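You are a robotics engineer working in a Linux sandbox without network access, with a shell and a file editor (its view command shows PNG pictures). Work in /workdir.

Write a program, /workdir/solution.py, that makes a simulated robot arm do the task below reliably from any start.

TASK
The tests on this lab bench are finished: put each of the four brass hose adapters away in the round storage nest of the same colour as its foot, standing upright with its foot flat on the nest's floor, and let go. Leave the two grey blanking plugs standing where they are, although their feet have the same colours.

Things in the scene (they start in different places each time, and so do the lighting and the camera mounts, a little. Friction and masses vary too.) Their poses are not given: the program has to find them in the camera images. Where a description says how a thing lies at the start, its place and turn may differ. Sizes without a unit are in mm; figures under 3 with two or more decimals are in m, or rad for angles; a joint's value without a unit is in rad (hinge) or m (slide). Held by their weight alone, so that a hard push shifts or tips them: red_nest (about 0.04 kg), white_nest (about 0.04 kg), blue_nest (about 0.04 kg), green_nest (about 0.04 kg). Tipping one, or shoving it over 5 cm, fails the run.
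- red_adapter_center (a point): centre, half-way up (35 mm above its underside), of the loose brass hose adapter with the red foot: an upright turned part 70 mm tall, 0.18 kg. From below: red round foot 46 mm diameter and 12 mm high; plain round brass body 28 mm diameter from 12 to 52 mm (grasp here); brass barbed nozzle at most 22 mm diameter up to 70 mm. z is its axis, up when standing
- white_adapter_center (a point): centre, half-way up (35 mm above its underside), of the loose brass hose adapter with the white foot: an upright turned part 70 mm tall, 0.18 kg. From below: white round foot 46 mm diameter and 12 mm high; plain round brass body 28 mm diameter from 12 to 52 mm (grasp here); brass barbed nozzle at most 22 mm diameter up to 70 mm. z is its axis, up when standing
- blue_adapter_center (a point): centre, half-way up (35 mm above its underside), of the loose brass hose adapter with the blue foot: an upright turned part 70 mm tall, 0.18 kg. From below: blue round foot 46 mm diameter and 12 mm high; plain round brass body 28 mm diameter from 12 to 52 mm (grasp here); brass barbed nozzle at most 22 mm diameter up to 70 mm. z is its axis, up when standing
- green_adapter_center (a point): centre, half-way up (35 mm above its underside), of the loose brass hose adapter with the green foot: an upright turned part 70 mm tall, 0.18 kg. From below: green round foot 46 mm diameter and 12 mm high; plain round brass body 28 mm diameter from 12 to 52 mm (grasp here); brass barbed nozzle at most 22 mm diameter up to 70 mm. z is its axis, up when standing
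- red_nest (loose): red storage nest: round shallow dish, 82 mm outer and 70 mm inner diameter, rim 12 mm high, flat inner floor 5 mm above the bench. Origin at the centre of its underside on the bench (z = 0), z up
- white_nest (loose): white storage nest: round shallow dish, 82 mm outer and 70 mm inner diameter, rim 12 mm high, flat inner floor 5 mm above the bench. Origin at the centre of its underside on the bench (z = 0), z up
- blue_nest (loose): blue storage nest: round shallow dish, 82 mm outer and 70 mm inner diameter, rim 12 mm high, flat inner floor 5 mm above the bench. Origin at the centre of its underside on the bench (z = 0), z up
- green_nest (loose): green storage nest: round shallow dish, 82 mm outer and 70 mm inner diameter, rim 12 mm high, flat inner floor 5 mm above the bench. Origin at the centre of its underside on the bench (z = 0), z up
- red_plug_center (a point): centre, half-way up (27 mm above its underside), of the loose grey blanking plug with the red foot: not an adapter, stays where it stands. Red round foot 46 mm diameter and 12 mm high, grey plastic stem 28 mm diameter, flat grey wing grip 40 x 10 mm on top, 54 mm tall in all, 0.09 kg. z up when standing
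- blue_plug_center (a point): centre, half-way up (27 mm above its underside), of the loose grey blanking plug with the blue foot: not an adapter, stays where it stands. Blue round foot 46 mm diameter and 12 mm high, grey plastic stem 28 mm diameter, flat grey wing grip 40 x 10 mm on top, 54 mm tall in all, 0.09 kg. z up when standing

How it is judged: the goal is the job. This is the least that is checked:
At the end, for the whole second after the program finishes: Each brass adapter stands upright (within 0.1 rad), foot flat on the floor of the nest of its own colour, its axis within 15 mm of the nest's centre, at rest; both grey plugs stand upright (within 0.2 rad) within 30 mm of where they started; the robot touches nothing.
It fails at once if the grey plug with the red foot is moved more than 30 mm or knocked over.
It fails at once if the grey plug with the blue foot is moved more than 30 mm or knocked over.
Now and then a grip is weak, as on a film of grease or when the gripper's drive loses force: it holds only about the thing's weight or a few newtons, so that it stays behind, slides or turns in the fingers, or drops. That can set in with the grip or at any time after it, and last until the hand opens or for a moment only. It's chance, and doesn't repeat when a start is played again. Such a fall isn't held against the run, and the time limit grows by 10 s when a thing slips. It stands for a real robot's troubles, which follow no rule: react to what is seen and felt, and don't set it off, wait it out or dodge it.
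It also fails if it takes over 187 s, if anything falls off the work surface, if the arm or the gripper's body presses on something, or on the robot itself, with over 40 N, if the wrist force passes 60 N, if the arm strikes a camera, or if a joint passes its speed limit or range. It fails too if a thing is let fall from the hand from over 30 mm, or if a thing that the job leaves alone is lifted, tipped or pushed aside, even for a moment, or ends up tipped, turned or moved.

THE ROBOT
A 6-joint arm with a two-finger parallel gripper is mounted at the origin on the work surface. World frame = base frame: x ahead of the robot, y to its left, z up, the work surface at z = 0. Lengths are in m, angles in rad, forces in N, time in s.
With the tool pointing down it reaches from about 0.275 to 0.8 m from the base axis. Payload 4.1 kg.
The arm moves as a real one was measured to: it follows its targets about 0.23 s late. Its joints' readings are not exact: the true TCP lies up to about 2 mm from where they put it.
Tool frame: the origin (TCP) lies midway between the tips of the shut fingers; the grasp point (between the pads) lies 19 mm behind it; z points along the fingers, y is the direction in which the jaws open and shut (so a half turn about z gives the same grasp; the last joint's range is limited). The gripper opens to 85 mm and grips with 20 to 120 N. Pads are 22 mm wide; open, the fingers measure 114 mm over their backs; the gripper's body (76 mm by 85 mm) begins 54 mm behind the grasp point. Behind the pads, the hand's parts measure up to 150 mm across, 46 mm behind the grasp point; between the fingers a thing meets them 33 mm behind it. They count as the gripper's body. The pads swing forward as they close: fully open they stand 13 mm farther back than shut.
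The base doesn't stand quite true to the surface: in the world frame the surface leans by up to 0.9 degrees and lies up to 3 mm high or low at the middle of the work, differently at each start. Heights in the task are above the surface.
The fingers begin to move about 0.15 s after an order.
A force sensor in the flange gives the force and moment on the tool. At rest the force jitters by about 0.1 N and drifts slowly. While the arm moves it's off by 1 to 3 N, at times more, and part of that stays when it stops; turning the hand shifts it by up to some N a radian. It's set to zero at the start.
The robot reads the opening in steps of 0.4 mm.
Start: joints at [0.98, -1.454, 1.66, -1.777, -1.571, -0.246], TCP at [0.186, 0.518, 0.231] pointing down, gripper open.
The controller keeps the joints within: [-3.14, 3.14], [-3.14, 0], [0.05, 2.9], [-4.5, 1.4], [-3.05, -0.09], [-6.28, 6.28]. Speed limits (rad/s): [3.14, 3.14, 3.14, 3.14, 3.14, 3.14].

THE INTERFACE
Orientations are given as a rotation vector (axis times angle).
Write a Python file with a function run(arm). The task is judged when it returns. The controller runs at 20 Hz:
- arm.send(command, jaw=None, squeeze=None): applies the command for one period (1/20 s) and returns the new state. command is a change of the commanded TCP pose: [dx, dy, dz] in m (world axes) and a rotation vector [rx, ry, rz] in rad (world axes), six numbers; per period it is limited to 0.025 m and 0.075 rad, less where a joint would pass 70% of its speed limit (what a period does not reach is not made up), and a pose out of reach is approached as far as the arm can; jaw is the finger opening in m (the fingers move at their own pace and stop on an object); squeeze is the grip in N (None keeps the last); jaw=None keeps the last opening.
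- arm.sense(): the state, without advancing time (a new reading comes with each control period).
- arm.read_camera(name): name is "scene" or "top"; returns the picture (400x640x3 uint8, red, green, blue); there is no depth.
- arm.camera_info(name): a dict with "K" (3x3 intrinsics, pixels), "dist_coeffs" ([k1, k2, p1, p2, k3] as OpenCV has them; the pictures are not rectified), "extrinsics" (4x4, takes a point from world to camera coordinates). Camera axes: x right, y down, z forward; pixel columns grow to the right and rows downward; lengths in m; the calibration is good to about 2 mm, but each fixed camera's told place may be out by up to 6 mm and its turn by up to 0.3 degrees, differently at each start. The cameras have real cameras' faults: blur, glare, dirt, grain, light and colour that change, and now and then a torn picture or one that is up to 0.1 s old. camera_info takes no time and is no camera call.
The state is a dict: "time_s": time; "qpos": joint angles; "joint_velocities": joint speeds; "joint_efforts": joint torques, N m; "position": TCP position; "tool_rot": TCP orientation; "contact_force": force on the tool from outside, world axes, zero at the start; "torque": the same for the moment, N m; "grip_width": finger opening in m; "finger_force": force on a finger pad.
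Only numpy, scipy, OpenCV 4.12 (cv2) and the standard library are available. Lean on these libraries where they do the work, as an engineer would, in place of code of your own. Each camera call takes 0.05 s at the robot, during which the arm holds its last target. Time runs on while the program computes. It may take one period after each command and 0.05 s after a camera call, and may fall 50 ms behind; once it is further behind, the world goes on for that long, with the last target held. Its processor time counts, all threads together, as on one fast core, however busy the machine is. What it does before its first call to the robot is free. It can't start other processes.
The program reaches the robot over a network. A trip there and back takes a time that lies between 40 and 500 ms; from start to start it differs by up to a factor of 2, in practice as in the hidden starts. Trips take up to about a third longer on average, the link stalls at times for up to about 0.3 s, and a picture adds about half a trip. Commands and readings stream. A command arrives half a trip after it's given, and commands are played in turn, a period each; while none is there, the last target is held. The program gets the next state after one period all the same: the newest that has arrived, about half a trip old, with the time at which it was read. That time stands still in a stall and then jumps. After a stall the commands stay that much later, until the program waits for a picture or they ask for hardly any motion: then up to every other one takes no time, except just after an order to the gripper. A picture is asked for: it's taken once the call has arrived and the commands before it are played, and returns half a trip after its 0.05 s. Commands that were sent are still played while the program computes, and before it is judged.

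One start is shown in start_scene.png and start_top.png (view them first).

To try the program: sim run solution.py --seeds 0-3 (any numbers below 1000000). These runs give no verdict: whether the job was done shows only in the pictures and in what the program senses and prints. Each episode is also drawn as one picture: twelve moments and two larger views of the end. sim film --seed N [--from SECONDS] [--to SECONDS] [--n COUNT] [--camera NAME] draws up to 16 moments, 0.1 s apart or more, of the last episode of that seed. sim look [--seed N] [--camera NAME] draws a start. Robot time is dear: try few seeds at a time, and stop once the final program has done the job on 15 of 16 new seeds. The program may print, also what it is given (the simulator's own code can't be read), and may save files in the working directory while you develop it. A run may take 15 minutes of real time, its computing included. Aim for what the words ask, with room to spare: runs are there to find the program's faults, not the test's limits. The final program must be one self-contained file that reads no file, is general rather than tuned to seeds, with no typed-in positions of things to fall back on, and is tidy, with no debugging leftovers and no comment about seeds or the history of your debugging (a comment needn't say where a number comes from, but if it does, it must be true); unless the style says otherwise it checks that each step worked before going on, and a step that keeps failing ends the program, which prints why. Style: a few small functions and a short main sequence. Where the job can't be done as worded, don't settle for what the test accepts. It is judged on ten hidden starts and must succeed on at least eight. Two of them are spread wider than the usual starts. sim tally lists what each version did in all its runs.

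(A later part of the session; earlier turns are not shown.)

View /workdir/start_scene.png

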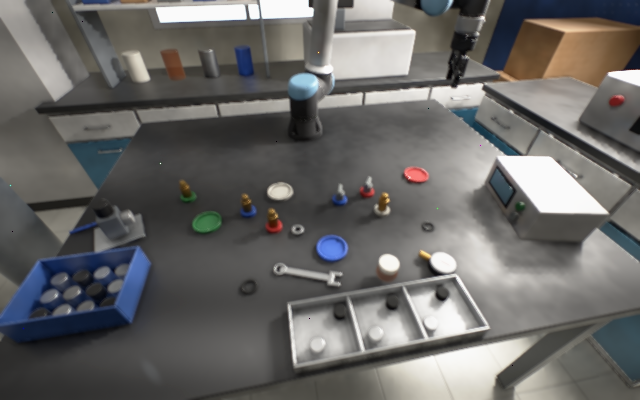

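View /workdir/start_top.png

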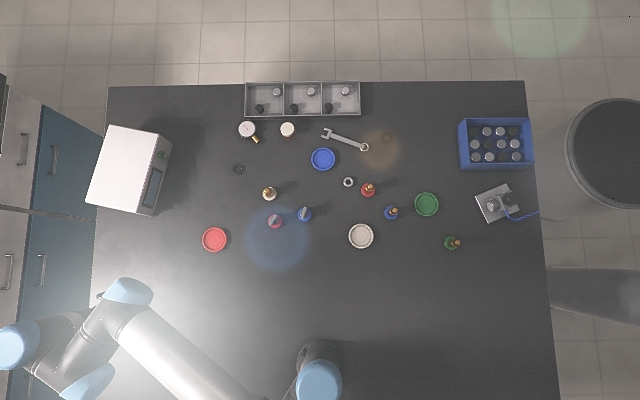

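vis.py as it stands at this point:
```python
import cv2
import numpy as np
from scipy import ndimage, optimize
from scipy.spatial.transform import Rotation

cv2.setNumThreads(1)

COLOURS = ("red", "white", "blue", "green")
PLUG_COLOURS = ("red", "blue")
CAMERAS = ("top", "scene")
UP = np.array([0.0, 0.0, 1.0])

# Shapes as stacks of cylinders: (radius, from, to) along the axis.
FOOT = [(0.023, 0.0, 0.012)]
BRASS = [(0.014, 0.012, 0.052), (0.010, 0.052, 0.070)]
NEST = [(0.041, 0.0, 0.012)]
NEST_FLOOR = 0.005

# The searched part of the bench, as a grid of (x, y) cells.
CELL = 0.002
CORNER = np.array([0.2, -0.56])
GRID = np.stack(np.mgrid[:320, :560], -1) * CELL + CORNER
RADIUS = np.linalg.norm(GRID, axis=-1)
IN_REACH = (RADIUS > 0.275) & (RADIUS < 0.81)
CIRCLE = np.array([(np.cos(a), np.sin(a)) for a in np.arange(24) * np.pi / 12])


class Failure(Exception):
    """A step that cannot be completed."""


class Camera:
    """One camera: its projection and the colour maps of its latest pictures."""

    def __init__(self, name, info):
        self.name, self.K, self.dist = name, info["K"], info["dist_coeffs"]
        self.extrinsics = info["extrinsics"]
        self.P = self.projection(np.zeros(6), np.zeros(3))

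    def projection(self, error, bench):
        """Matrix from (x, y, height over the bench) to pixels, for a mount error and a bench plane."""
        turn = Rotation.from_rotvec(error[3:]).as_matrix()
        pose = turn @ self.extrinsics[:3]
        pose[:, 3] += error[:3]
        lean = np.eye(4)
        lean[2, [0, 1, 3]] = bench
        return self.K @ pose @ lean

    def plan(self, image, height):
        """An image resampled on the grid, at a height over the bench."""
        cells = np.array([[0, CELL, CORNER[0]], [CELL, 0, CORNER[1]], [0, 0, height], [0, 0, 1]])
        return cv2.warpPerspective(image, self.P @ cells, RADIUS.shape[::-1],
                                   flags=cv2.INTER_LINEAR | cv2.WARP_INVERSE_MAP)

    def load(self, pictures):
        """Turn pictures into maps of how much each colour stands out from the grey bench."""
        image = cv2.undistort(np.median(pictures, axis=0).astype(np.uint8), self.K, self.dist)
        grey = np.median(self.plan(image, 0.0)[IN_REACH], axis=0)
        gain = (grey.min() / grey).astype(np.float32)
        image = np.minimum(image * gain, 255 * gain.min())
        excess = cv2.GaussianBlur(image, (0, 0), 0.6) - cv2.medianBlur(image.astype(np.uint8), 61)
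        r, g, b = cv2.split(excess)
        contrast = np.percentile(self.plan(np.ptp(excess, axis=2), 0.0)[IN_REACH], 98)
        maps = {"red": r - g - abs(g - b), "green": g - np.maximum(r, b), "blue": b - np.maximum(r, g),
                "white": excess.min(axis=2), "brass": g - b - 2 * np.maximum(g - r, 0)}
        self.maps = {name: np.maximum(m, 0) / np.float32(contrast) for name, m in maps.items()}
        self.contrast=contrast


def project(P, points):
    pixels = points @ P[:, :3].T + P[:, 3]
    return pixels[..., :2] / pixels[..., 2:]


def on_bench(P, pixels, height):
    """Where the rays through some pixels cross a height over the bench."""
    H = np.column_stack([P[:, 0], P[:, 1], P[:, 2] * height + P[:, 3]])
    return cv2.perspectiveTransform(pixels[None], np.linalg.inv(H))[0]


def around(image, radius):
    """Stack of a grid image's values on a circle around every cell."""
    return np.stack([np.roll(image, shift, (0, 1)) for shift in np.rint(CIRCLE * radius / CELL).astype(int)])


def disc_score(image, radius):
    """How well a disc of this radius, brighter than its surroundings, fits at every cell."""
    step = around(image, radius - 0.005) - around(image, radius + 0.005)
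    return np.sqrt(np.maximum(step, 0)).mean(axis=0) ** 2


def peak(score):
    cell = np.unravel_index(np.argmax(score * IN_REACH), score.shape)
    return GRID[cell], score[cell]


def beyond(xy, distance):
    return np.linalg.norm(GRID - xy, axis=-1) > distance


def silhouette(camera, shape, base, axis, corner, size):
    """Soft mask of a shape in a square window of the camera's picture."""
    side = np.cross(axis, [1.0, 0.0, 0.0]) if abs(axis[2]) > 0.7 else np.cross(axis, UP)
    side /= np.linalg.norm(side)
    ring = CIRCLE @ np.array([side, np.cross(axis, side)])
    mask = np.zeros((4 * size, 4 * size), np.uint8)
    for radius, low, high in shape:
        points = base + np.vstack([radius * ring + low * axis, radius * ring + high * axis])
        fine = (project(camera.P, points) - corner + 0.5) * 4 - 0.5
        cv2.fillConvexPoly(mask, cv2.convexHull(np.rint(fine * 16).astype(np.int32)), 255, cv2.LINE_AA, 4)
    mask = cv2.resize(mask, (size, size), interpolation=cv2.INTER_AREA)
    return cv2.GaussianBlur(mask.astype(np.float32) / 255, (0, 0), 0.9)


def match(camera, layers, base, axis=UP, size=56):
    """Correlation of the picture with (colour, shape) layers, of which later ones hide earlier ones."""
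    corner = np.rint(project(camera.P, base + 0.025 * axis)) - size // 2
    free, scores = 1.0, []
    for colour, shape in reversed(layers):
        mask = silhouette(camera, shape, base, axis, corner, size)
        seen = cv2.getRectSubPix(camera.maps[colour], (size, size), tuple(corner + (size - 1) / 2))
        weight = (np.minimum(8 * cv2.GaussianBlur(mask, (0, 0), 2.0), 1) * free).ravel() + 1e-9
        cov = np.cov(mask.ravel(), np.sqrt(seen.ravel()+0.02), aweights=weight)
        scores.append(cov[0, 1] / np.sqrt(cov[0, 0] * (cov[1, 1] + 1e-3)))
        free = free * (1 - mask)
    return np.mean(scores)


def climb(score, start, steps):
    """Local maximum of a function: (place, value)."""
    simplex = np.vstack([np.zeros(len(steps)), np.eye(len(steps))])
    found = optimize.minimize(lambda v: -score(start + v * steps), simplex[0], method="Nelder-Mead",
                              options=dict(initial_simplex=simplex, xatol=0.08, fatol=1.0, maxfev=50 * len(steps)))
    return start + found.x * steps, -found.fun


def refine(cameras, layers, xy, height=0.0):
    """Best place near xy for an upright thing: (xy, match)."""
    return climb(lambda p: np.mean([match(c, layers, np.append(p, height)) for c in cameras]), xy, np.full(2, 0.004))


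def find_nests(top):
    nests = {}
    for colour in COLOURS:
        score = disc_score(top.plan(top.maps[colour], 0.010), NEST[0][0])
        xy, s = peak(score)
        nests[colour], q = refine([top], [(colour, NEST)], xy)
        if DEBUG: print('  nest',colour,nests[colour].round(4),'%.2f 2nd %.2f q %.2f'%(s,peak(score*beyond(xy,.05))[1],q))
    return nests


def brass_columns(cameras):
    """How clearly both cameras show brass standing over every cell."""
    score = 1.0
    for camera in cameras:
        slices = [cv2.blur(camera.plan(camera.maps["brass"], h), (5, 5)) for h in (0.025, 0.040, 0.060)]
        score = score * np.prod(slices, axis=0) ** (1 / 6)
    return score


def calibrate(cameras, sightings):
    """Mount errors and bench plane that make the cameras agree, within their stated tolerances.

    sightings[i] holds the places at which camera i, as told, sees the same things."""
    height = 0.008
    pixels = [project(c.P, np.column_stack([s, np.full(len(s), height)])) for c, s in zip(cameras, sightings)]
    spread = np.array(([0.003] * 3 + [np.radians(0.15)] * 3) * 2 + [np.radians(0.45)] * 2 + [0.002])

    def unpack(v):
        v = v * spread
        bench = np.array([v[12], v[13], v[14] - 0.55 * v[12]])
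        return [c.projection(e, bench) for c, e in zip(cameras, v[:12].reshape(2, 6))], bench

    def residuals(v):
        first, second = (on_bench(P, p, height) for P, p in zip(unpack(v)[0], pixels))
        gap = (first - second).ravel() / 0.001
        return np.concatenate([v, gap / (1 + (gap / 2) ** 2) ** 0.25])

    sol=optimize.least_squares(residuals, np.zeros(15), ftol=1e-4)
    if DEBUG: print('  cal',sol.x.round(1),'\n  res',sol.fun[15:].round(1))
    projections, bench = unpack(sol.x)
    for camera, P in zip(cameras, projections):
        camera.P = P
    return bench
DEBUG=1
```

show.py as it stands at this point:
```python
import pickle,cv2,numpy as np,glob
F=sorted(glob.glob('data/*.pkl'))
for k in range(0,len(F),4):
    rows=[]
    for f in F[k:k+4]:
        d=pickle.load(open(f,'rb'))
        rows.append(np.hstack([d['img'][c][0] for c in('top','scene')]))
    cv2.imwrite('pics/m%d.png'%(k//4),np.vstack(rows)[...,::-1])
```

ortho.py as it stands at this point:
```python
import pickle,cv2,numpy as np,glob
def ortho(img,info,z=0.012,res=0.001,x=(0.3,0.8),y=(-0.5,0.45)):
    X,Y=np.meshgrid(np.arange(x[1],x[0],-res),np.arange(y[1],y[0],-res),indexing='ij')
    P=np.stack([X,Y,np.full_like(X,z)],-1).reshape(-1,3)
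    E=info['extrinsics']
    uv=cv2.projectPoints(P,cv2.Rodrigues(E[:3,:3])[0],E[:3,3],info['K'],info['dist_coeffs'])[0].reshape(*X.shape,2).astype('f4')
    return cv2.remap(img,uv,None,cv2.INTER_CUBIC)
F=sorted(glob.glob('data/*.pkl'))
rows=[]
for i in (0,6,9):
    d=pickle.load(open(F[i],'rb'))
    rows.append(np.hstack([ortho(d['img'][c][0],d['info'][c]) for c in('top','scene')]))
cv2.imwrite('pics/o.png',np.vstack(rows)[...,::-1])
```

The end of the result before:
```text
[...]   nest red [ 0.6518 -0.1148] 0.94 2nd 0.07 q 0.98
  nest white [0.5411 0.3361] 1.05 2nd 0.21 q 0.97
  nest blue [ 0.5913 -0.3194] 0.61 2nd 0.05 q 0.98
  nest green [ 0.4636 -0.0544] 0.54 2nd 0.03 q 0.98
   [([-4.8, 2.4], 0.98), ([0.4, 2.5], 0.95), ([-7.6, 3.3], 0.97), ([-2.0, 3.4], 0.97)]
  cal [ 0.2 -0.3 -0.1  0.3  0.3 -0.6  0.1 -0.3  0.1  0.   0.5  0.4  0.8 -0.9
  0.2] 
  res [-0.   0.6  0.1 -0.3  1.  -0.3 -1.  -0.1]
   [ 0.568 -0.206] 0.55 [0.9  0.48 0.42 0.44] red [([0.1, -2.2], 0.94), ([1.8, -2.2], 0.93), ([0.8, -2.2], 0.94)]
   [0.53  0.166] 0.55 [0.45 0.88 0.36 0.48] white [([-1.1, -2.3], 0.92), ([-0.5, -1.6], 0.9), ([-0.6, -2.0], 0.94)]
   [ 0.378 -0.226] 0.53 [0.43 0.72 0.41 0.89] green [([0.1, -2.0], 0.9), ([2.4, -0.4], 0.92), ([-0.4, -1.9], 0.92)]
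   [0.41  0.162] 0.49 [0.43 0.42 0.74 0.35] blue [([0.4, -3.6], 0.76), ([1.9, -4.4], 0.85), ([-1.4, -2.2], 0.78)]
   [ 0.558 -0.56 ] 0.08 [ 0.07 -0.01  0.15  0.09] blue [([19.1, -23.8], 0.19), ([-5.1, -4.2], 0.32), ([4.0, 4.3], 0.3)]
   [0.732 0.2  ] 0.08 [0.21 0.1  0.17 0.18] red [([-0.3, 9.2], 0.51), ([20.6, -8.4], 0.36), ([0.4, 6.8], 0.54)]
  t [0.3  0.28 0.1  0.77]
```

```bash
cd /workdir; python3 - <<'E'
s=open('vis.py').read()
s=s[:s.index('def find_nests')]
s=s.replace("        self.contrast=contrast\n","")
s=s.replace('''        seen = cv2.getRect''','''        if colour is None:
            free = free * (1 - mask)
            continue
        seen = cv2.getRect''')
s=s.replace('NEST_FLOOR = 0.005','NEST_INSIDE = [(0.031, 0.005, 0.006)]\nNEST_FLOOR = 0.005')
s+='''
def nest_layers(colour):
    return [(colour, NEST), (None, NEST_INSIDE)]


def adapter_layers(colour):
    return [(colour, FOOT), ("brass", BRASS)]


def sight_nests(cameras, slack):
    """Each nest's rough place in each camera, where the cameras may disagree by slack."""
    nests, free = {}, True
    for colour in sorted(COLOURS, key="white".__eq__):  # glare can whiten any nest, so white comes last
        scores = [free * disc_score(c.plan(c.maps[colour], 0.010), NEST[0][0]) for c in cameras]
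        xy, score = peak(sum(ndimage.maximum_filter(s, int(slack / CELL) | 1) + s / 10 for s in scores))
        if score < 0.3:
            raise Failure(f"the {colour} nest is not to be seen")
        nests[colour] = [peak(s * ~beyond(xy, 1.5 * slack))[0] for s in scores]
        free = free & beyond(xy, 0.05)
    return nests


def calibrate(cameras):
    """Find the mount errors and the bench plane, within their tolerances, that make the cameras agree."""
    fits = [[refine([c], nest_layers(colour), xy) for c, xy in zip(cameras, places)]
            for colour, places in sight_nests(cameras, 0.03).items()]
    height = 0.008
    pixels = [project(c.P, np.array([[*fit[i][0], height] for fit in fits])) for i, c in enumerate(cameras)]
    noise = np.array([[0.001 + 0.05 * max(0.0, 0.9 - min(a[1], b[1]))] for a, b in fits])
    spread = np.array(([0.003] * 3 + [np.radians(0.15)] * 3) * 2 + [np.radians(0.45)] * 2 + [0.002])

    def unpack(v):
        v = v * spread
        bench = np.array([v[12], v[13], v[14] - v[12] * 0.55])
        return [c.projection(e, bench) for c, e in zip(cameras, v[:12].reshape(2, 6))], bench

    def residuals(v):
        first, second = (on_bench(P, p, height) for P, p in zip(unpack(v)[0], pixels))
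        gap = ((first - second) / noise).ravel()
        return np.concatenate([v, gap / (1 + (gap / 2) ** 2) ** 0.25])

    projections, bench = unpack(optimize.least_squares(residuals, np.zeros(15), ftol=1e-4).x)
    for camera, P in zip(cameras, projections):
        camera.P = P
    return bench


def find_nests(cameras):
    nests = {}
    for colour, places in sight_nests(cameras, 0.01).items():
        fits = [refine([c], nest_layers(colour), xy) for c, xy in zip(cameras, places)]
        weights = [w / (1.02 - quality) ** 2 for w, (_, quality) in zip((2, 1), fits)]
        nests[colour] = np.average([xy for xy, _ in fits], axis=0, weights=weights)
    return nests


def find_adapters(cameras, nests):
    """Places of the upright adapters, by the colour of their feet."""
    columns = 1.0
    for camera in cameras:
        for height in (0.025, 0.040, 0.060):
            columns = columns * cv2.blur(camera.plan(camera.maps["brass"], height), (5, 5)) ** (1 / 6)
    places = []
    for _ in COLOURS:
        xy, score = peak(columns)
        columns = columns * beyond(xy, 0.035)
        floor = floor_at(xy, nests)
        xy, quality = refine(cameras, [("brass", BRASS)], xy, floor)
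        if score > 0.2 and quality > 0.6:
            places.append(np.append(xy, floor))
    feet = np.array([[foot_colour(cameras, colour, p) for p in places] for colour in COLOURS])
    return {COLOURS[i]: places[j] for i, j in zip(*optimize.linear_sum_assignment(feet, maximize=True))}


def foot_colour(cameras, colour, base):
    """Strength of a colour on the part of a foot that the brass leaves in view."""
    total = 0.0
    for camera in cameras:
        corner = np.rint(project(camera.P, base)) - 16
        foot, brass = (silhouette(camera, shape, base, UP, corner, 32) for shape in (FOOT, BRASS))
        seen = cv2.getRectSubPix(camera.maps[colour], (32, 32), tuple(corner + 15.5))
        total += np.average(seen, weights=(foot * (1 - brass)) ** 3)
    return total * (0.4 if colour == "white" else 1.0)


def floor_at(xy, nests):
    return NEST_FLOOR if any(np.linalg.norm(xy - nest) < 0.02 for nest in nests.values()) else 0.0


def find_plugs(cameras, nests, adapters):
    free = np.all([beyond(xy, 0.05) for xy in nests.values()]
                  + [beyond(p[:2], 0.035) for p in adapters.values()], axis=0)
    return [peak(free * np.prod([disc_score(c.plan(c.maps[colour], 0.010), FOOT[0][0]) + 0.01 for c in cameras], axis=0))[0]
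            for colour in PLUG_COLOURS]


def occupied(cameras, height):
    """Cells at which every one of these cameras shows something other than the bench."""
    return np.all([c.plan(sum(c.maps.values()), height) > 0.4 for c in cameras], axis=0)
'''
open('vis.py','w').write(s)
E
cat > t2.py <<'E'
from vis import *
import pickle,glob,time
ims=[]
for f in sorted(glob.glob('data/*.pkl')):
    d=pickle.load(open(f,'rb'));t=time.process_time()
    cams=[Camera(c,d['info'][c]) for c in CAMERAS]
    for c in cams:c.load(d['img'][c.name])
    b=calibrate(cams);t1=time.process_time()
    n=find_nests(cams);a=find_adapters(cams,n);p=find_plugs(cams,n,a);t2=time.process_time()
    print(f,(b*1000).round(1),'%.2f %.2f'%(t1-t,t2-t1),len(a),[[round(float(match(c,nest_layers(k),np.append(n[k],0))),2) for c in cams] for k in n])
    print('   ',[(np.array([foot_colour(cams,k,a[j]) for k in COLOURS])*100).round().astype(int).tolist() for j in a])
    im=cams[0].plan(cv2.undistort(d['img']['top'][0],cams[0].K,cams[0].dist),0.012)
    for m,col in ((occupied(cams[:1],0.01),(0,255,255)),(occupied(cams,0.035),(255,0,255))):
        cv2.drawContours(im,cv2.findContours(m.astype('u1'),cv2.RETR_LIST,cv2.CHAIN_APPROX_NONE)[0],-1,col,1)
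    px=lambda xy:tuple(np.rint((xy[:2]-CORNER)/CELL).astype(int)[::-1].tolist())
    for k in n: cv2.putText(im,'N'+k[0],px(n[k]),0,.5,(255,255,0),1)
    for k in a: cv2.putText(im,' A'+k[0],px(a[k]),0,.5,(255,255,0),1)
    for k,q in zip('rb',p): cv2.putText(im,' P'+k,px(q),0,.5,(255,128,0),1);cv2.circle(im,px(q),12,(255,128,0))
    ims.append(im[30:])
cv2.imwrite('pics/o.png',np.vstack([np.hstack(ims[i:i+4]) for i in range(0,20,4)])[...,::-1])
E
OMP_NUM_THREADS=1 python3 t2.py
```

View /workdir/pics/o.png

```text
data/000.pkl [-4.2  7.9  4.3] 1.34 1.18 4 [[0.97, 0.84], [0.98, 0.97], [0.97, 0.96], [0.96, 0.96]]
    [[208, 0, 0, 0], [2, 91, 0, 0], [0, 3, 100, 0], [0, 2, 0, 75]]
data/001.pkl [ 8.4 10.8 -4. ] 0.84 0.85 4 [[0.98, 0.97], [0.98, 0.96], [0.97, 0.96], [0.97, 0.97]]
    [[166, 0, 0, 0], [2, 93, 0, 0], [0, 2, 114, 0], [0, 5, 0, 88]]
data/002.pkl [-3.4  1.6  1.4] 0.92 1.11 4 [[0.97, 0.96], [0.98, 0.98], [0.97, 0.97], [0.95, 0.94]]
    [[178, 1, 0, 0], [0, 64, 0, 2], [0, 1, 90, 0], [0, 8, 0, 100]]
data/003.pkl [ 7.7 -6.5 -4.5] 0.87 0.98 4 [[0.98, 0.97], [0.98, 0.97], [0.97, 0.97], [0.95, 0.97]]
    [[181, 1, 0, 0], [0, 79, 0, 2], [0, 1, 131, 0], [0, 7, 0, 111]]
data/004.pkl [-1.4  7.7  0.6] 1.14 1.07 4 [[0.98, 0.98], [0.98, 0.98], [0.98, 0.97], [0.96, 0.98]]
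    [[177, 0, 0, 0], [2, 63, 1, 0], [0, 1, 124, 0], [0, 2, 0, 84]]
data/g000096.pkl [ 3.2 -4.1 -2.1] 0.85 0.95 4 [[0.97, 0.98], [0.98, 0.97], [0.97, 0.96], [0.95, 0.97]]
    [[189, 1, 0, 0], [1, 76, 0, 1], [0, 2, 123, 0], [0, 3, 0, 78]]
data/g003447.pkl [ 3.5 -8.3 -2. ] 2.91 1.01 4 [[0.98, 0.88], [0.98, 0.97], [0.97, 0.97], [0.95, 0.96]]
    [[218, 0, 0, 0], [4, 60, 1, 1], [0, 2, 90, 0], [0, 12, 0, 116]]
data/g007322.pkl [ 3.   5.9 -1.9] 0.91 0.89 4 [[0.98, 0.98], [0.98, 0.97], [0.97, 0.96], [0.96, 0.97]]
    [[161, 0, 0, 0], [0, 72, 1, 2], [0, 0, 107, 0], [0, 3, 0, 92]]
data/g007392.pkl [-0.8 11.4 -0. ] 3.28 1.05 4 [[0.98, 0.98], [0.97, 0.97], [0.98, 0.97], [0.98, 0.97]]
    [[178, 0, 0, 0], [0, 70, 0, 0], [0, 1, 106, 0], [0, 8, 0, 105]]
data/g007583.pkl [  5.5 -11.8  -3.1] 0.83 1.09 4 [[0.98, 0.97], [0.98, 0.97], [0.97, 0.97], [0.96, 0.96]]
    [[201, 1, 0, 0], [3, 92, 1, 1], [0, 0, 93, 0], [0, 4, 0, 88]]
data/g008212.pkl [-0.4  3.5  0.6] 1.21 1.02 4 [[0.97, 0.96], [0.97, 0.97], [0.97, 0.97], [0.94, 0.93]]
    [[202, 2, 0, 0], [0, 86, 0, 2], [0, 1, 99, 0], [0, 3, 0, 86]]
data/g010972.pkl [-1.3 -5.3  0.5] 0.88 1.43 4 [[0.98, 0.96], [0.98, 0.97], [0.98, 0.97], [0.95, 0.97]]
    [[187, 1, 0, 0], [0, 84, 0, 2], [0, 1, 99, 0], [0, 6, 0, 93]]
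data/g011969.pkl [  5.8 -11.2  -3.5] 0.88 1.07 4 [[0.98, 0.96], [0.98, 0.96], [0.98, 0.97], [0.95, 0.97]]
    [[192, 1, 0, 0], [1, 103, 1, 0], [0, 1, 118, 0], [0, 2, 0, 84]]
data/g017204.pkl [ 8.4  3.7 -4.4] 0.93 0.98 4 [[0.96, 0.97], [0.96, 0.97], [0.86, 0.83], [0.94, 0.96]]
    [[171, 0, 0, 0], [0, 55, 1, 1], [0, 1, 121, 0], [0, 11, 0, 113]]
data/g020889.pkl [-6.5  4.   2.9] 1.11 1.01 4 [[0.98, 0.98], [0.97, 0.85], [0.99, 0.97], [0.97, 0.96]]
    [[224, 1, 0, 0], [1, 75, 0, 0], [0, 2, 110, 0], [0, 1, 0, 80]]
data/g020934.pkl [-3.6  3.6  2.3] 0.76 0.89 4 [[0.97, 0.95], [0.97, 0.95], [0.98, 0.95], [0.96, 0.95]]
    [[179, 0, 0, 0], [1, 85, 1, 0], [0, 3, 137, 0], [0, 3, 0, 91]]
data/g022928.pkl [-1.   0.9  1.9] 0.86 1.12 4 [[0.98, 0.97], [0.97, 0.96], [0.97, 0.97], [0.96, 0.96]]
    [[192, 1, 0, 0], [3, 68, 1, 0], [0, 1, 106, 0], [0, 4, 0, 98]]
data/g028622.pkl [ 6.1  5.5 -2.2] 0.94 1.03 4 [[0.97, 0.97], [0.98, 0.98], [0.98, 0.97], [0.97, 0.96]]
    [[176, 0, 0, 0], [0, 92, 0, 1], [2, 5, 83, 0], [0, 3, 0, 84]]
data/g032345.pkl [-1.1 -1.1  1.5] 0.94 1.07 4 [[0.98, 0.97], [0.98, 0.97], [0.98, 0.93], [0.96, 0.94]]
    [[149, 0, 0, 0], [1, 89, 1, 1], [0, 1, 124, 0], [0, 4, 0, 92]]
data/g039322.pkl [ 5.6 -6.3 -2.8] 0.99 1.05 4 [[0.98, 0.97], [0.97, 0.96], [0.98, 0.96], [0.95, 0.94]]
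    [[174, 1, 0, 0], [0, 70, 0, 1], [0, 0, 102, 0], [0, 7, 0, 93]]
```

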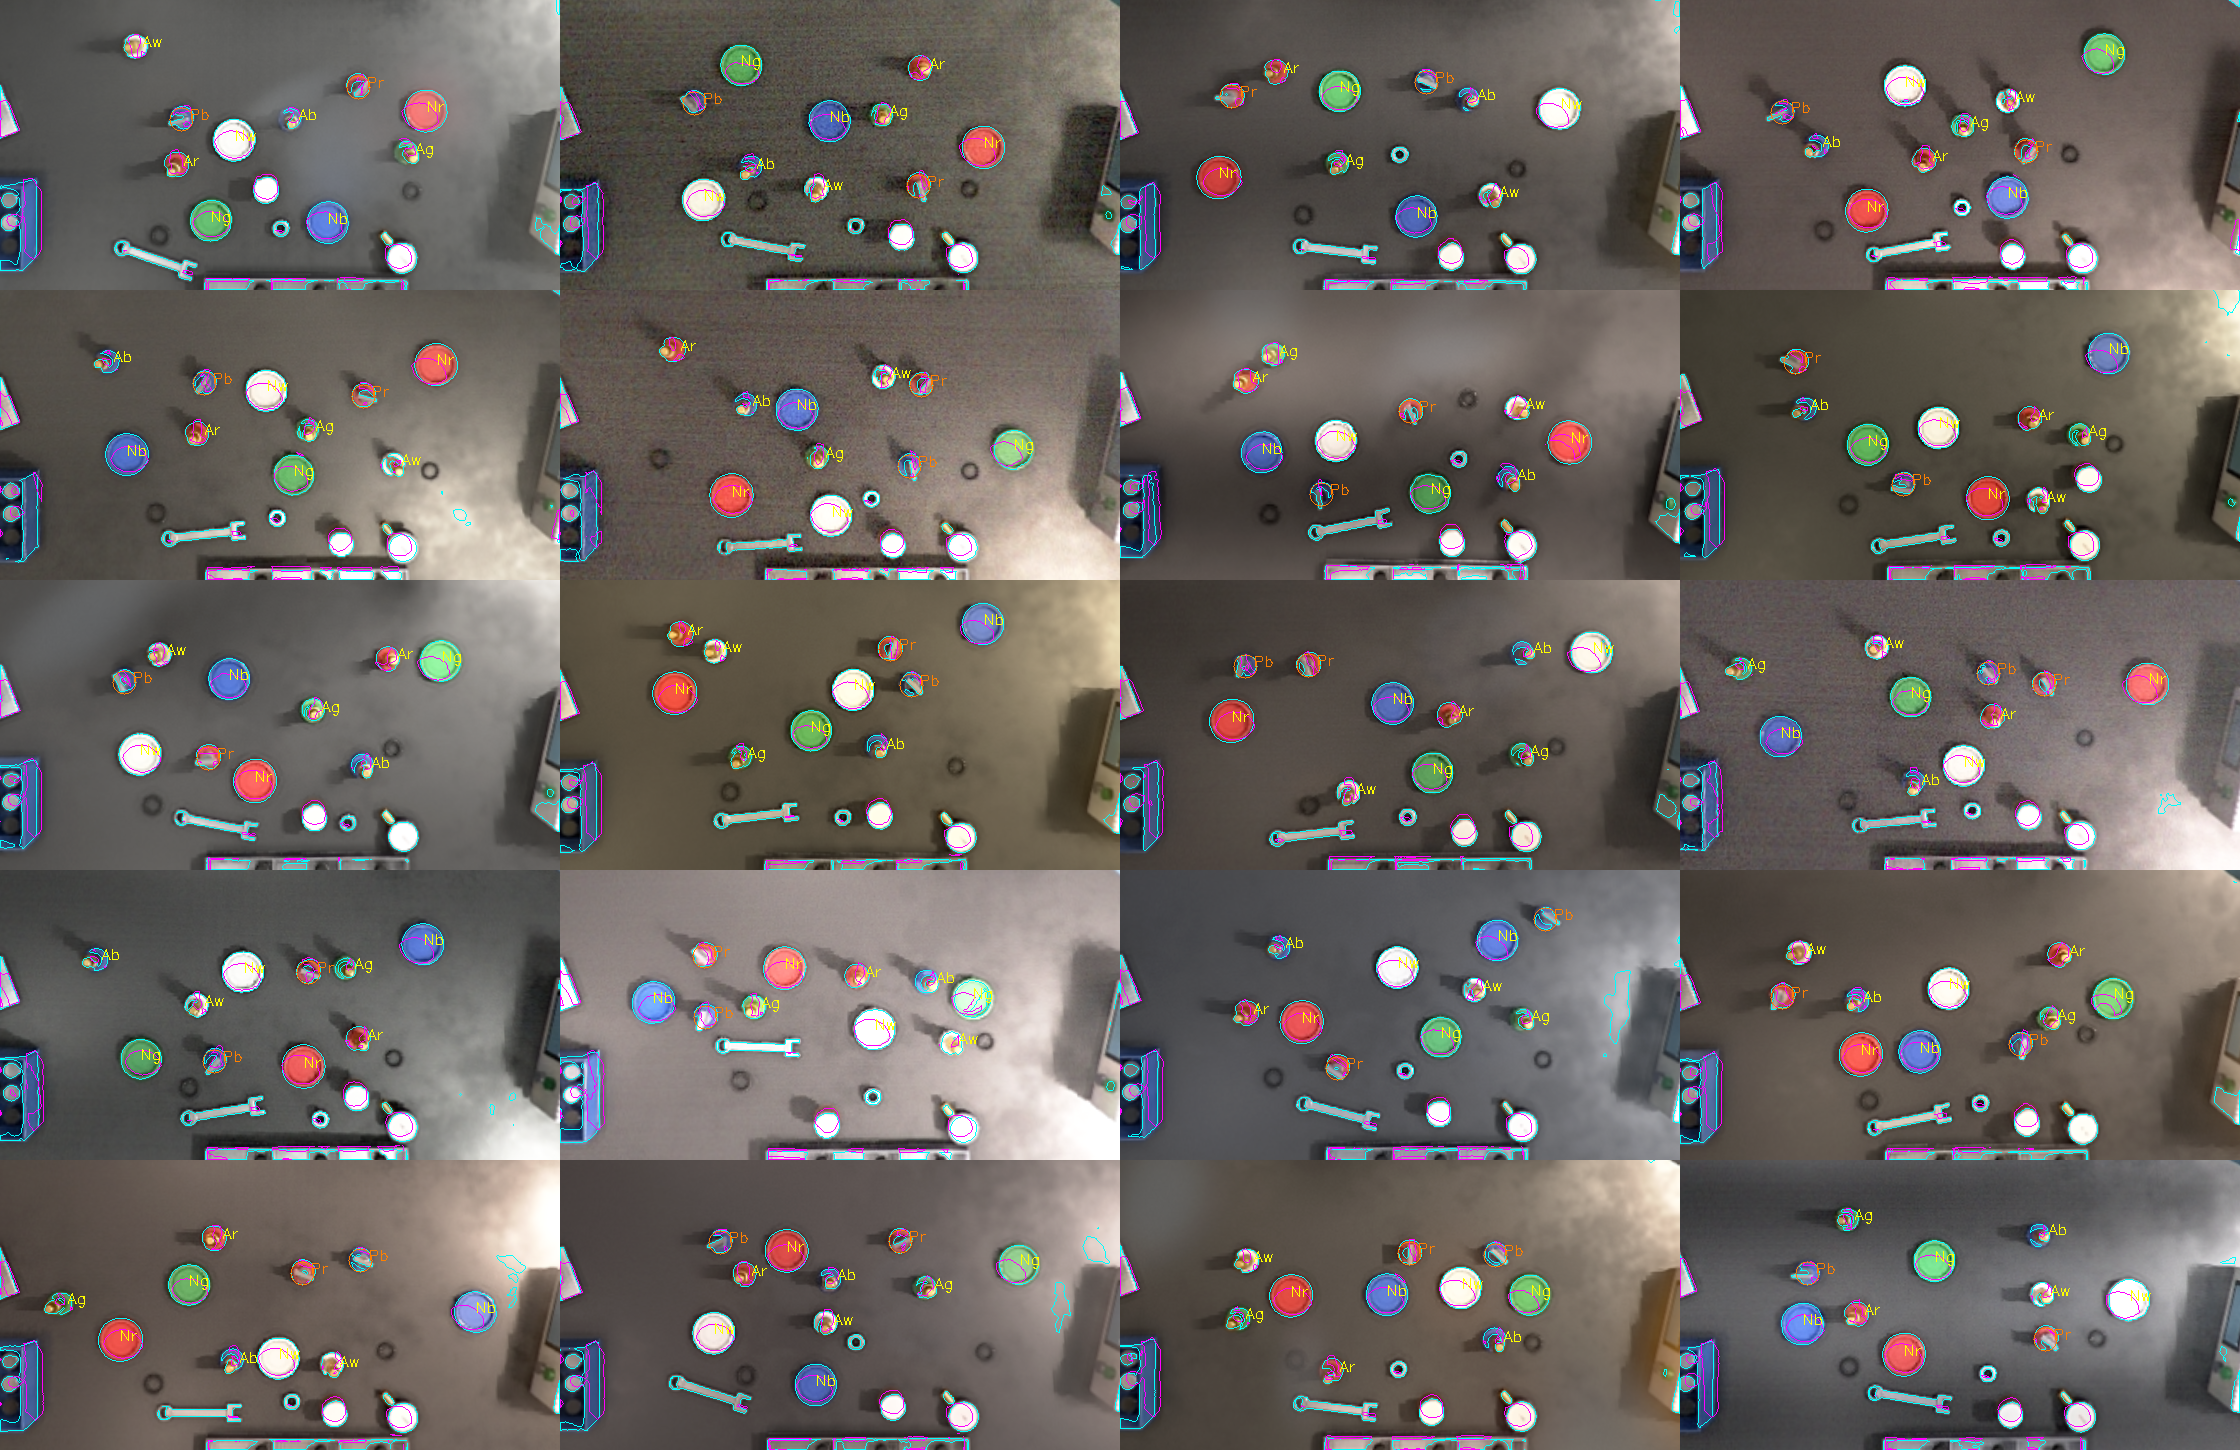

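```bash
cd /workdir; cat > mot.py <<'E'


PERIOD = 0.05
GRIP_HEIGHT = 0.030
CARRY_HEIGHT = 0.085
OPENING = 0.060
SQUEEZE = 25.0


def pointing_down(yaw):
    """Tool orientation with the jaws opening along this heading."""
    return Rotation.from_euler("xz", [np.pi, yaw + np.pi / 2])


def heading(yaw):
    return np.array([np.cos(yaw), np.sin(yaw)])


class Hand:
    """The arm, with the pose last commanded and the newest state."""

    def __init__(self, arm):
        self.arm, self.state = arm, arm.sense()
        self.position = np.array(self.state["position"])
        self.rotation = Rotation.from_rotvec(self.state["tool_rot"])

    def step(self, position=None, rotation=None, jaw=None):
        position = self.position if position is None else position
        rotation = self.rotation if rotation is None else rotation
        change = np.append(position - self.position, (rotation * self.rotation.inv()).as_rotvec())
        self.state = self.arm.send(change, jaw=jaw, squeeze=SQUEEZE)
        self.position, self.rotation = position, rotation

    def follow(self, path, rotation=None, speed=0.45):
        """Run smoothly along a polyline while turning to a new orientation."""
        start = self.rotation
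        turn = np.zeros(3) if rotation is None else (rotation * start.inv()).as_rotvec()
        along = np.append(0, np.cumsum(np.linalg.norm(np.diff(path, axis=0), axis=1) + 1e-9))
        duration = max(np.pi / 2 * along[-1] / speed, np.pi / 2 * np.linalg.norm(turn) / 1.2, 2.2 * along[-1] ** 0.5)
        count = int(duration / PERIOD) + 1
        for share in (1 - np.cos(np.pi * np.arange(1, count + 1) / count)) / 2:
            point = np.array([np.interp(share * along[-1], along, column) for column in np.transpose(path)])
            self.step(point, Rotation.from_rotvec(share * turn) * start)

    def move(self, target, rotation=None, speed=0.45):
        self.follow([self.position, target], rotation, speed)

    def swing(self, target, rotation):
        """Move along an arc about the base."""
        ends = [(np.hypot(x, y), np.arctan2(y, x), z) for x, y, z in (self.position, target)]
        radius, angle, z = np.linspace(*ends, 60).T
        self.follow(np.column_stack([radius * np.cos(angle), radius * np.sin(angle), z]), rotation)

    def settle(self):
        for _ in range(60):
            self.step()
            if np.linalg.norm(self.state["position"] - self.position) < 0.001:
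                return
        raise Failure("the arm does not reach its target")

    def set_jaw(self, opening):
        """Open or shut the fingers gently; returns the width at which they come to rest."""
        for jaw in np.linspace(self.state["grip_width"], opening, 14):
            self.step(jaw=jaw)
        since, width = self.state["time_s"], self.state["grip_width"]
        while self.state["time_s"] < since + 0.35:
            self.step()
            if abs(self.state["grip_width"] - width) > 0.0005:
                since, width = self.state["time_s"], self.state["grip_width"]
        return width

    def lower_until_touch(self, lowest, speed):
        """Go straight down until the wrist feels a support; returns whether it did."""
        rest = self.state["contact_force"][2]
        waits = 0
        while waits < 14:
            waits += self.position[2] <= lowest
            self.step(self.position - UP * speed * PERIOD * (waits == 0))
            if self.state["contact_force"][2] - rest > 6.0:
                self.step(np.append(self.position[:2], self.state["position"][2]))
                return True
        return False


class Scene:
    """What the cameras show while the arm is out of the way."""

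    def __init__(self, cameras):
        self.nests = find_nests(cameras)
        self.adapters = find_adapters(cameras, self.nests)
        self.plugs = find_plugs(cameras, self.nests, self.adapters)
        self.things = occupied(cameras[:1], 0.010)
        self.tall = occupied(cameras, 0.035)
        for xy in self.nests.values():
            self.tall &= beyond(xy, 0.045)
        for place in [*self.adapters.values(), *self.plugs]:
            self.tall |= ~beyond(place[:2], 0.020)

    def offset(self, colour):
        return self.adapters[colour][:2] - self.nests[colour]

    def stored(self, colour):
        return colour in self.adapters and np.linalg.norm(self.offset(colour)) < 0.009


def clearance(obstacles, points):
    """Distance from each (x, y) point to the nearest obstacle cell."""
    distance = ndimage.distance_transform_edt(~obstacles) * CELL
    return ndimage.map_coordinates(distance, np.moveaxis((points - CORNER) / CELL, -1, 0), order=1, mode="nearest")


def choose_yaw(scene, start, goal):
    """Heading of the jaws that leaves the fingers most room at both ends."""
    yaws = np.radians(np.arange(0, 180, 5))
    reach = np.array([-0.05, -0.035, 0.035, 0.05])[:, None, None] * heading(yaws).T
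    room = clearance(scene.tall & beyond(start, 0.032), np.concatenate([start + reach, goal + reach])).min(axis=0)
    return yaws[np.argmax(np.minimum(room, 0.04) + 0.002 * np.sin(yaws))]


def choose_route(scene, start, goal):
    """A curve from start to goal that passes over as little as possible."""
    t = np.linspace(0, 1, 80)[:, None]
    side = np.array([[0, -1], [1, 0]]) @ (goal - start) / (np.linalg.norm(goal - start) + 0.01)
    bends = np.linspace(-0.45, 0.45, 19)
    routes = np.array([start + t * (goal - start) + 3 * t * (1 - t) * (a * (1 - t) + b * t) * side
                       for a in bends for b in bends])
    others = beyond(start, 0.032) & beyond(goal, 0.047)
    risk = (1 + 30 * np.maximum(1 - clearance(scene.things & others, routes) / 0.045, 0) ** 2
            + 100 * np.maximum(1 - clearance(scene.tall & others, routes) / 0.07, 0) ** 2)
    cost = (risk[:, 1:] * np.linalg.norm(np.diff(routes, axis=1), axis=2)).sum(axis=1)
    radius = np.linalg.norm(routes, axis=2)
    cost += 1e3 * (np.maximum(0.31 - radius, 0) + np.maximum(radius - 0.76, 0)).mean(axis=1)
    cost += 1e3 * np.maximum(abs(routes[..., 1]) - 0.44, 0).mean(axis=1)
    return routes[np.argmin(cost)]


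def photograph(arm, cameras):
    for camera in cameras:
        camera.load([arm.read_camera(camera.name) for _ in range(3)])


def transfer(hand, scene, colour, bench, bias):
    start, goal = scene.adapters[colour][:2], scene.nests[colour]
    yaw = choose_yaw(scene, start, goal)
    route = choose_route(scene, start, goal)
    def at(xy, h):
        return np.append(xy + bias, bench @ [*xy, 1] + GRIP_HEIGHT + h)
    rotation = pointing_down(yaw)
    hand.step(jaw=OPENING)
    hand.swing(at(start, CARRY_HEIGHT), rotation)
    hand.settle()
    hand.move(at(start, scene.adapters[colour][2]), speed=0.12)
    hand.settle()
    width = hand.set_jaw(0.0)
    print('grip',hand.state['time_s'],colour,width,np.degrees(yaw),start,goal)
    if 0.025 < width < 0.032:
        hand.move(at(start, CARRY_HEIGHT), speed=0.12)
        hand.follow([at(xy, CARRY_HEIGHT) for xy in route], speed=0.3)
        hand.settle()
        width = hand.state['grip_width']
        print('carried',hand.state['time_s'],width)
        if width > 0.015:
            if width > 0.025:
                hand.move(at(goal, NEST_FLOOR + 0.022), speed=0.12)
                hand.settle()
            touched = hand.lower_until_touch(at(goal, NEST_FLOOR - 0.007)[2], 0.01)
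            print('touch',hand.state['time_s'],touched,hand.position[2]-at(goal,NEST_FLOOR)[2])
            hand.settle()
    hand.set_jaw(OPENING)
    hand.move(np.append(hand.position[:2], at(goal, CARRY_HEIGHT + 0.02)[2]), speed=0.2)
    return yaw


def run(arm):
    hand = Hand(arm)
    home = hand.position, hand.rotation
    cameras = [Camera(name, arm.camera_info(name)) for name in CAMERAS]
    photograph(arm, cameras)
    bench = calibrate(cameras)
    print(bench)
    scene = Scene(cameras)
    bias=np.zeros(2)
    for attempt in range(6):
        todo = [c for c in COLOURS if not scene.stored(c) and c in scene.adapters]
        if not todo: break
        colour = todo[0]
        yaw=transfer(hand, scene, colour, bench, bias)
        hand.swing(*home)
        hand.settle()
        photograph(arm, cameras)
        old, scene = scene, Scene(cameras)
        print('   offsets',{c:(scene.offset(c)*1000).round(1).tolist() for c in scene.adapters if np.linalg.norm(scene.offset(c))<.04},'seen',len(scene.adapters),'nestmove',max(np.linalg.norm(old.nests[c]-scene.nests[c]) for c in COLOURS).round(4))
    print('end',hand.state['time_s'],[scene.stored(c) for c in COLOURS])
E
cat > wrap.py <<'E'

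_run = run
def run(arm):
    import pickle
    log={'st':[],'pics':[],'info':{c:arm.camera_info(c) for c in CAMERAS}}
    class W:
        def sense(s): return arm.sense()
        def camera_info(s,n): return arm.camera_info(n)
        def send(s,c,jaw=None,squeeze=None):
            st=arm.send(c,jaw=jaw,squeeze=squeeze); log['st'].append((np.array(c),jaw,st)); return st
        def read_camera(s,n):
            p=arm.read_camera(n); log['pics'].append((n,arm.sense()['time_s'],p)); return p
    n='r%06d'%(abs(log['info']['top']['extrinsics'][0,3])*1e6)
    print('LOG',n)
    try: _run(W())
    finally: pickle.dump(log,open('logs/%s.pkl'%n,'wb'))
E
mkdir -p logs; cat vis.py mot.py wrap.py > dev.py; time sim run dev.py --seeds 0-3
```

```text
seed 0: ran (102.07 s, 4.64 s of it while the program computed)
  peaks (forces smoothed over 0.04 s; joint_speed as a share of its limit): {'wrist_N': 48.64, 'joint_speed': 0.6}
  printed:
    LOG r025511
    [-0.00326507  0.0095431   0.00372431]
    grip 10.4417 red 0.02716 55.0 [ 0.59176563 -0.20959375] [0.48132113 0.29179126]
    carried 15.7417 0.02716
    touch 20.0333 True -0.0010834490742438682
       offsets {'red': [-1.1, 4.1]} seen 4 nestmove 0.0008
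    grip 35.5167 white 0.02716 90.0 [ 0.35208746 -0.29189636] [ 0.53963749 -0.09255243]
    carried 38.95 0.02716
    touch 43.075 True 0.0005471969541202062
       offsets {'red': [-1.1, 4.2], 'white': [1.8, 0.3]} seen 4 nestmove 0.0002
    grip 58.725 blue 0.02716 90.0 [0.49858368 0.0212074 ] [0.70510154 0.09485378]
    carried 61.7417 0.02716
    touch 66.7667 False -0.007000000000000027
       offsets {'red': [-1.1, 4.1], 'white': [2.2, 0.1], 'blue': [-1.1, 0.8]} seen 4 nestmove 0.0011
    grip 82.8083 green 0.02716 105.00000000000001 [0.56532739 0.25502588] [ 0.70142881 -0.13924922]
    carried 87.0583 0.02716
    touch 91.1083 True 0.0012441960667750537
       offsets {'red': [-0.3, 4.0], 'white': [1.7, -0.0], 'blue': [-1.1, 0.8], 'green': [-3.6, -1.7]} seen 4 nestmove 0.0006
    end 97.4083 [np.True_, np.True_, np.True_, np.True_]
seed 1: ran (97.55 s, 5.24 s of it while the program computed)
  peaks (forces smoothed over 0.04 s; joint_speed as a share of its limit): {'wrist_N': 46.69, 'joint_speed': 0.63}
  printed:
    LOG r003942
    [-0.00238838  0.00371897  0.00048561]
    grip 9.925 red 0.027548 115.0 [ 0.50265161 -0.07607861] [ 0.45744703 -0.16128483]
    carried 12.4167 0.02716
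    touch 16.375 True 0.000904369084303587
       offsets {'red': [-0.9, 1.8]} seen 4 nestmove 0.0005
    grip 32.8417 white 0.027548 90.0 [ 0.5249931  -0.37613782] [ 0.64877522 -0.20962642]
    carried 35.7417 0.02716
    touch 40.6833 False -0.00700000000000002
       offsets {'red': [-0.8, 2.0], 'white': [0.1, 3.3]} seen 4 nestmove 0.0007
    grip 55.725 blue 0.027548 25.0 [0.43369537 0.10148792] [0.42187098 0.40542877]
    carried 60.175 0.02716
    touch 64.325 True -0.0008770564088965357
       offsets {'red': [-1.0, 2.0], 'white': [0.1, 3.3], 'blue': [0.8, 1.0]} seen 4 nestmove 0.0008
    grip 79.2083 green 0.02716 105.00000000000001 [ 0.43243701 -0.25420923] [0.51869079 0.02030137]
    carried 82.8667 0.02716
    touch 87.1667 True -0.0020189007221764893
       offsets {'red': [-0.7, 2.0], 'white': [0.2, 3.3], 'blue': [1.0, 0.9], 'green': [-0.6, 3.4]} seen 4 nestmove 0.0002
    end 93.0167 [np.True_, np.True_, np.True_, np.True_]
seed 2: stopped at 104.97 s: the force at the wrist passed 60 N (104.97 s, 5.63 s of it while the program computed)
  peaks (forces smoothed over 0.04 s; joint_speed as a share of its limit): {'wrist_N': 60.43, 'joint_speed': 0.6}
  printed:
    LOG r035811
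    [ 0.0090754   0.01106824 -0.00434482]
    grip 8.7917 red 0.02716 20.0 [0.39502216 0.16109998] [0.55436677 0.28640613]
    carried 11.9417 0.02716
    touch 16.0833 True -0.0005360140085155229
       offsets {'red': [2.0, -0.5]} seen 4 nestmove 0.0009
    grip 30.6167 white 0.02716 85.0 [ 0.63901025 -0.0494248 ] [ 0.65986009 -0.27459279]
    carried 33.875 0.0
       offsets {'red': [2.0, -0.5]} seen 4 nestmove 0.0003
    grip 50.4583 white 0.02716 80.0 [ 0.63931677 -0.04763062] [ 0.65986084 -0.27459244]
    carried 53.5583 0.02716
    touch 57.65 True 0.0004082803371288912
       offsets {'red': [2.4, -0.6], 'white': [-0.4, 2.2]} seen 4 nestmove 0.0006
    grip 74.6417 blue 0.02716 75.0 [ 0.59674904 -0.18336642] [ 0.50254319 -0.02216581]
    carried 77.4833 0.02716
    touch 82.4833 False -0.007000000000000027
       offsets {'red': [2.1, -0.6], 'white': [-0.7, 1.9], 'blue': [-2.7, 3.2]} seen 4 nestmove 0.0006
    grip 97.0083 green 0.02716 55.0 [0.49009042 0.0817531 ] [ 0.3897207  -0.19911828]
    carried 100.6583 0.02716
    touch 104.65 True 0.0008318240163817311
seed 3: ran (93.8 s, 5.35 s of it while the program computed)
  peaks (forces smoothed over 0.04 s; joint_speed as a share of its limit): {'wrist_N': 50.66, 'joint_speed': 0.64}
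  printed:
    LOG r014322
    [ 0.01274968  0.00089828 -0.00692841]
    grip 9.15 red 0.027548 25.0 [ 0.51630115 -0.0139317 ] [0.36707    0.34390805]
    carried 13.7 0.02716
    touch 17.6083 True 0.0009899332547286116
       offsets {'red': [-0.2, 0.2]} seen 4 nestmove 0.0009
    grip 30.4417 white 0.02716 90.0 [0.45324268 0.14335872] [ 0.61962038 -0.27536166]
    carried 34.5583 0.026384
    touch 37.7917 True 0.007413051181238493
       offsets {'red': [-0.4, 0.0], 'white': [-0.1, -0.2]} seen 4 nestmove 0.0004
    grip 54.125 blue 0.026772 80.0 [ 0.36400671 -0.40474243] [0.63275681 0.12541213]
    carried 59.5833 0.026772
    touch 62.8167 True 0.007333510174837236
       offsets {'red': [-0.3, -0.1], 'white': [-0.1, -0.3], 'blue': [-0.2, -0.2]} seen 4 nestmove 0.0009
    grip 76.925 green 0.02716 90.0 [ 0.41855591 -0.11929834] [ 0.50758402 -0.19747346]
    carried 79.4833 0.02716
    touch 83.4417 True 0.00019633274499303993
       offsets {'red': [-0.1, -0.4], 'white': [-0.1, -0.3], 'blue': [-0.2, -0.4], 'green': [0.9, -1.5]} seen 4 nestmove 0.0004
    end 89.6917 [np.True_, np.True_, np.True_, np.True_]
seed 0 drawn, picture: /workdir/pics/film_35_0.png
seed 1 drawn, picture: /workdir/pics/film_35_1.png
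seed 2 drawn, picture: /workdir/pics/film_35_2.png
seed 3 drawn, picture: /workdir/pics/film_35_3.png
4 run

real	3m46.261s
user	0m0.056s
sys	0m0.013s
```

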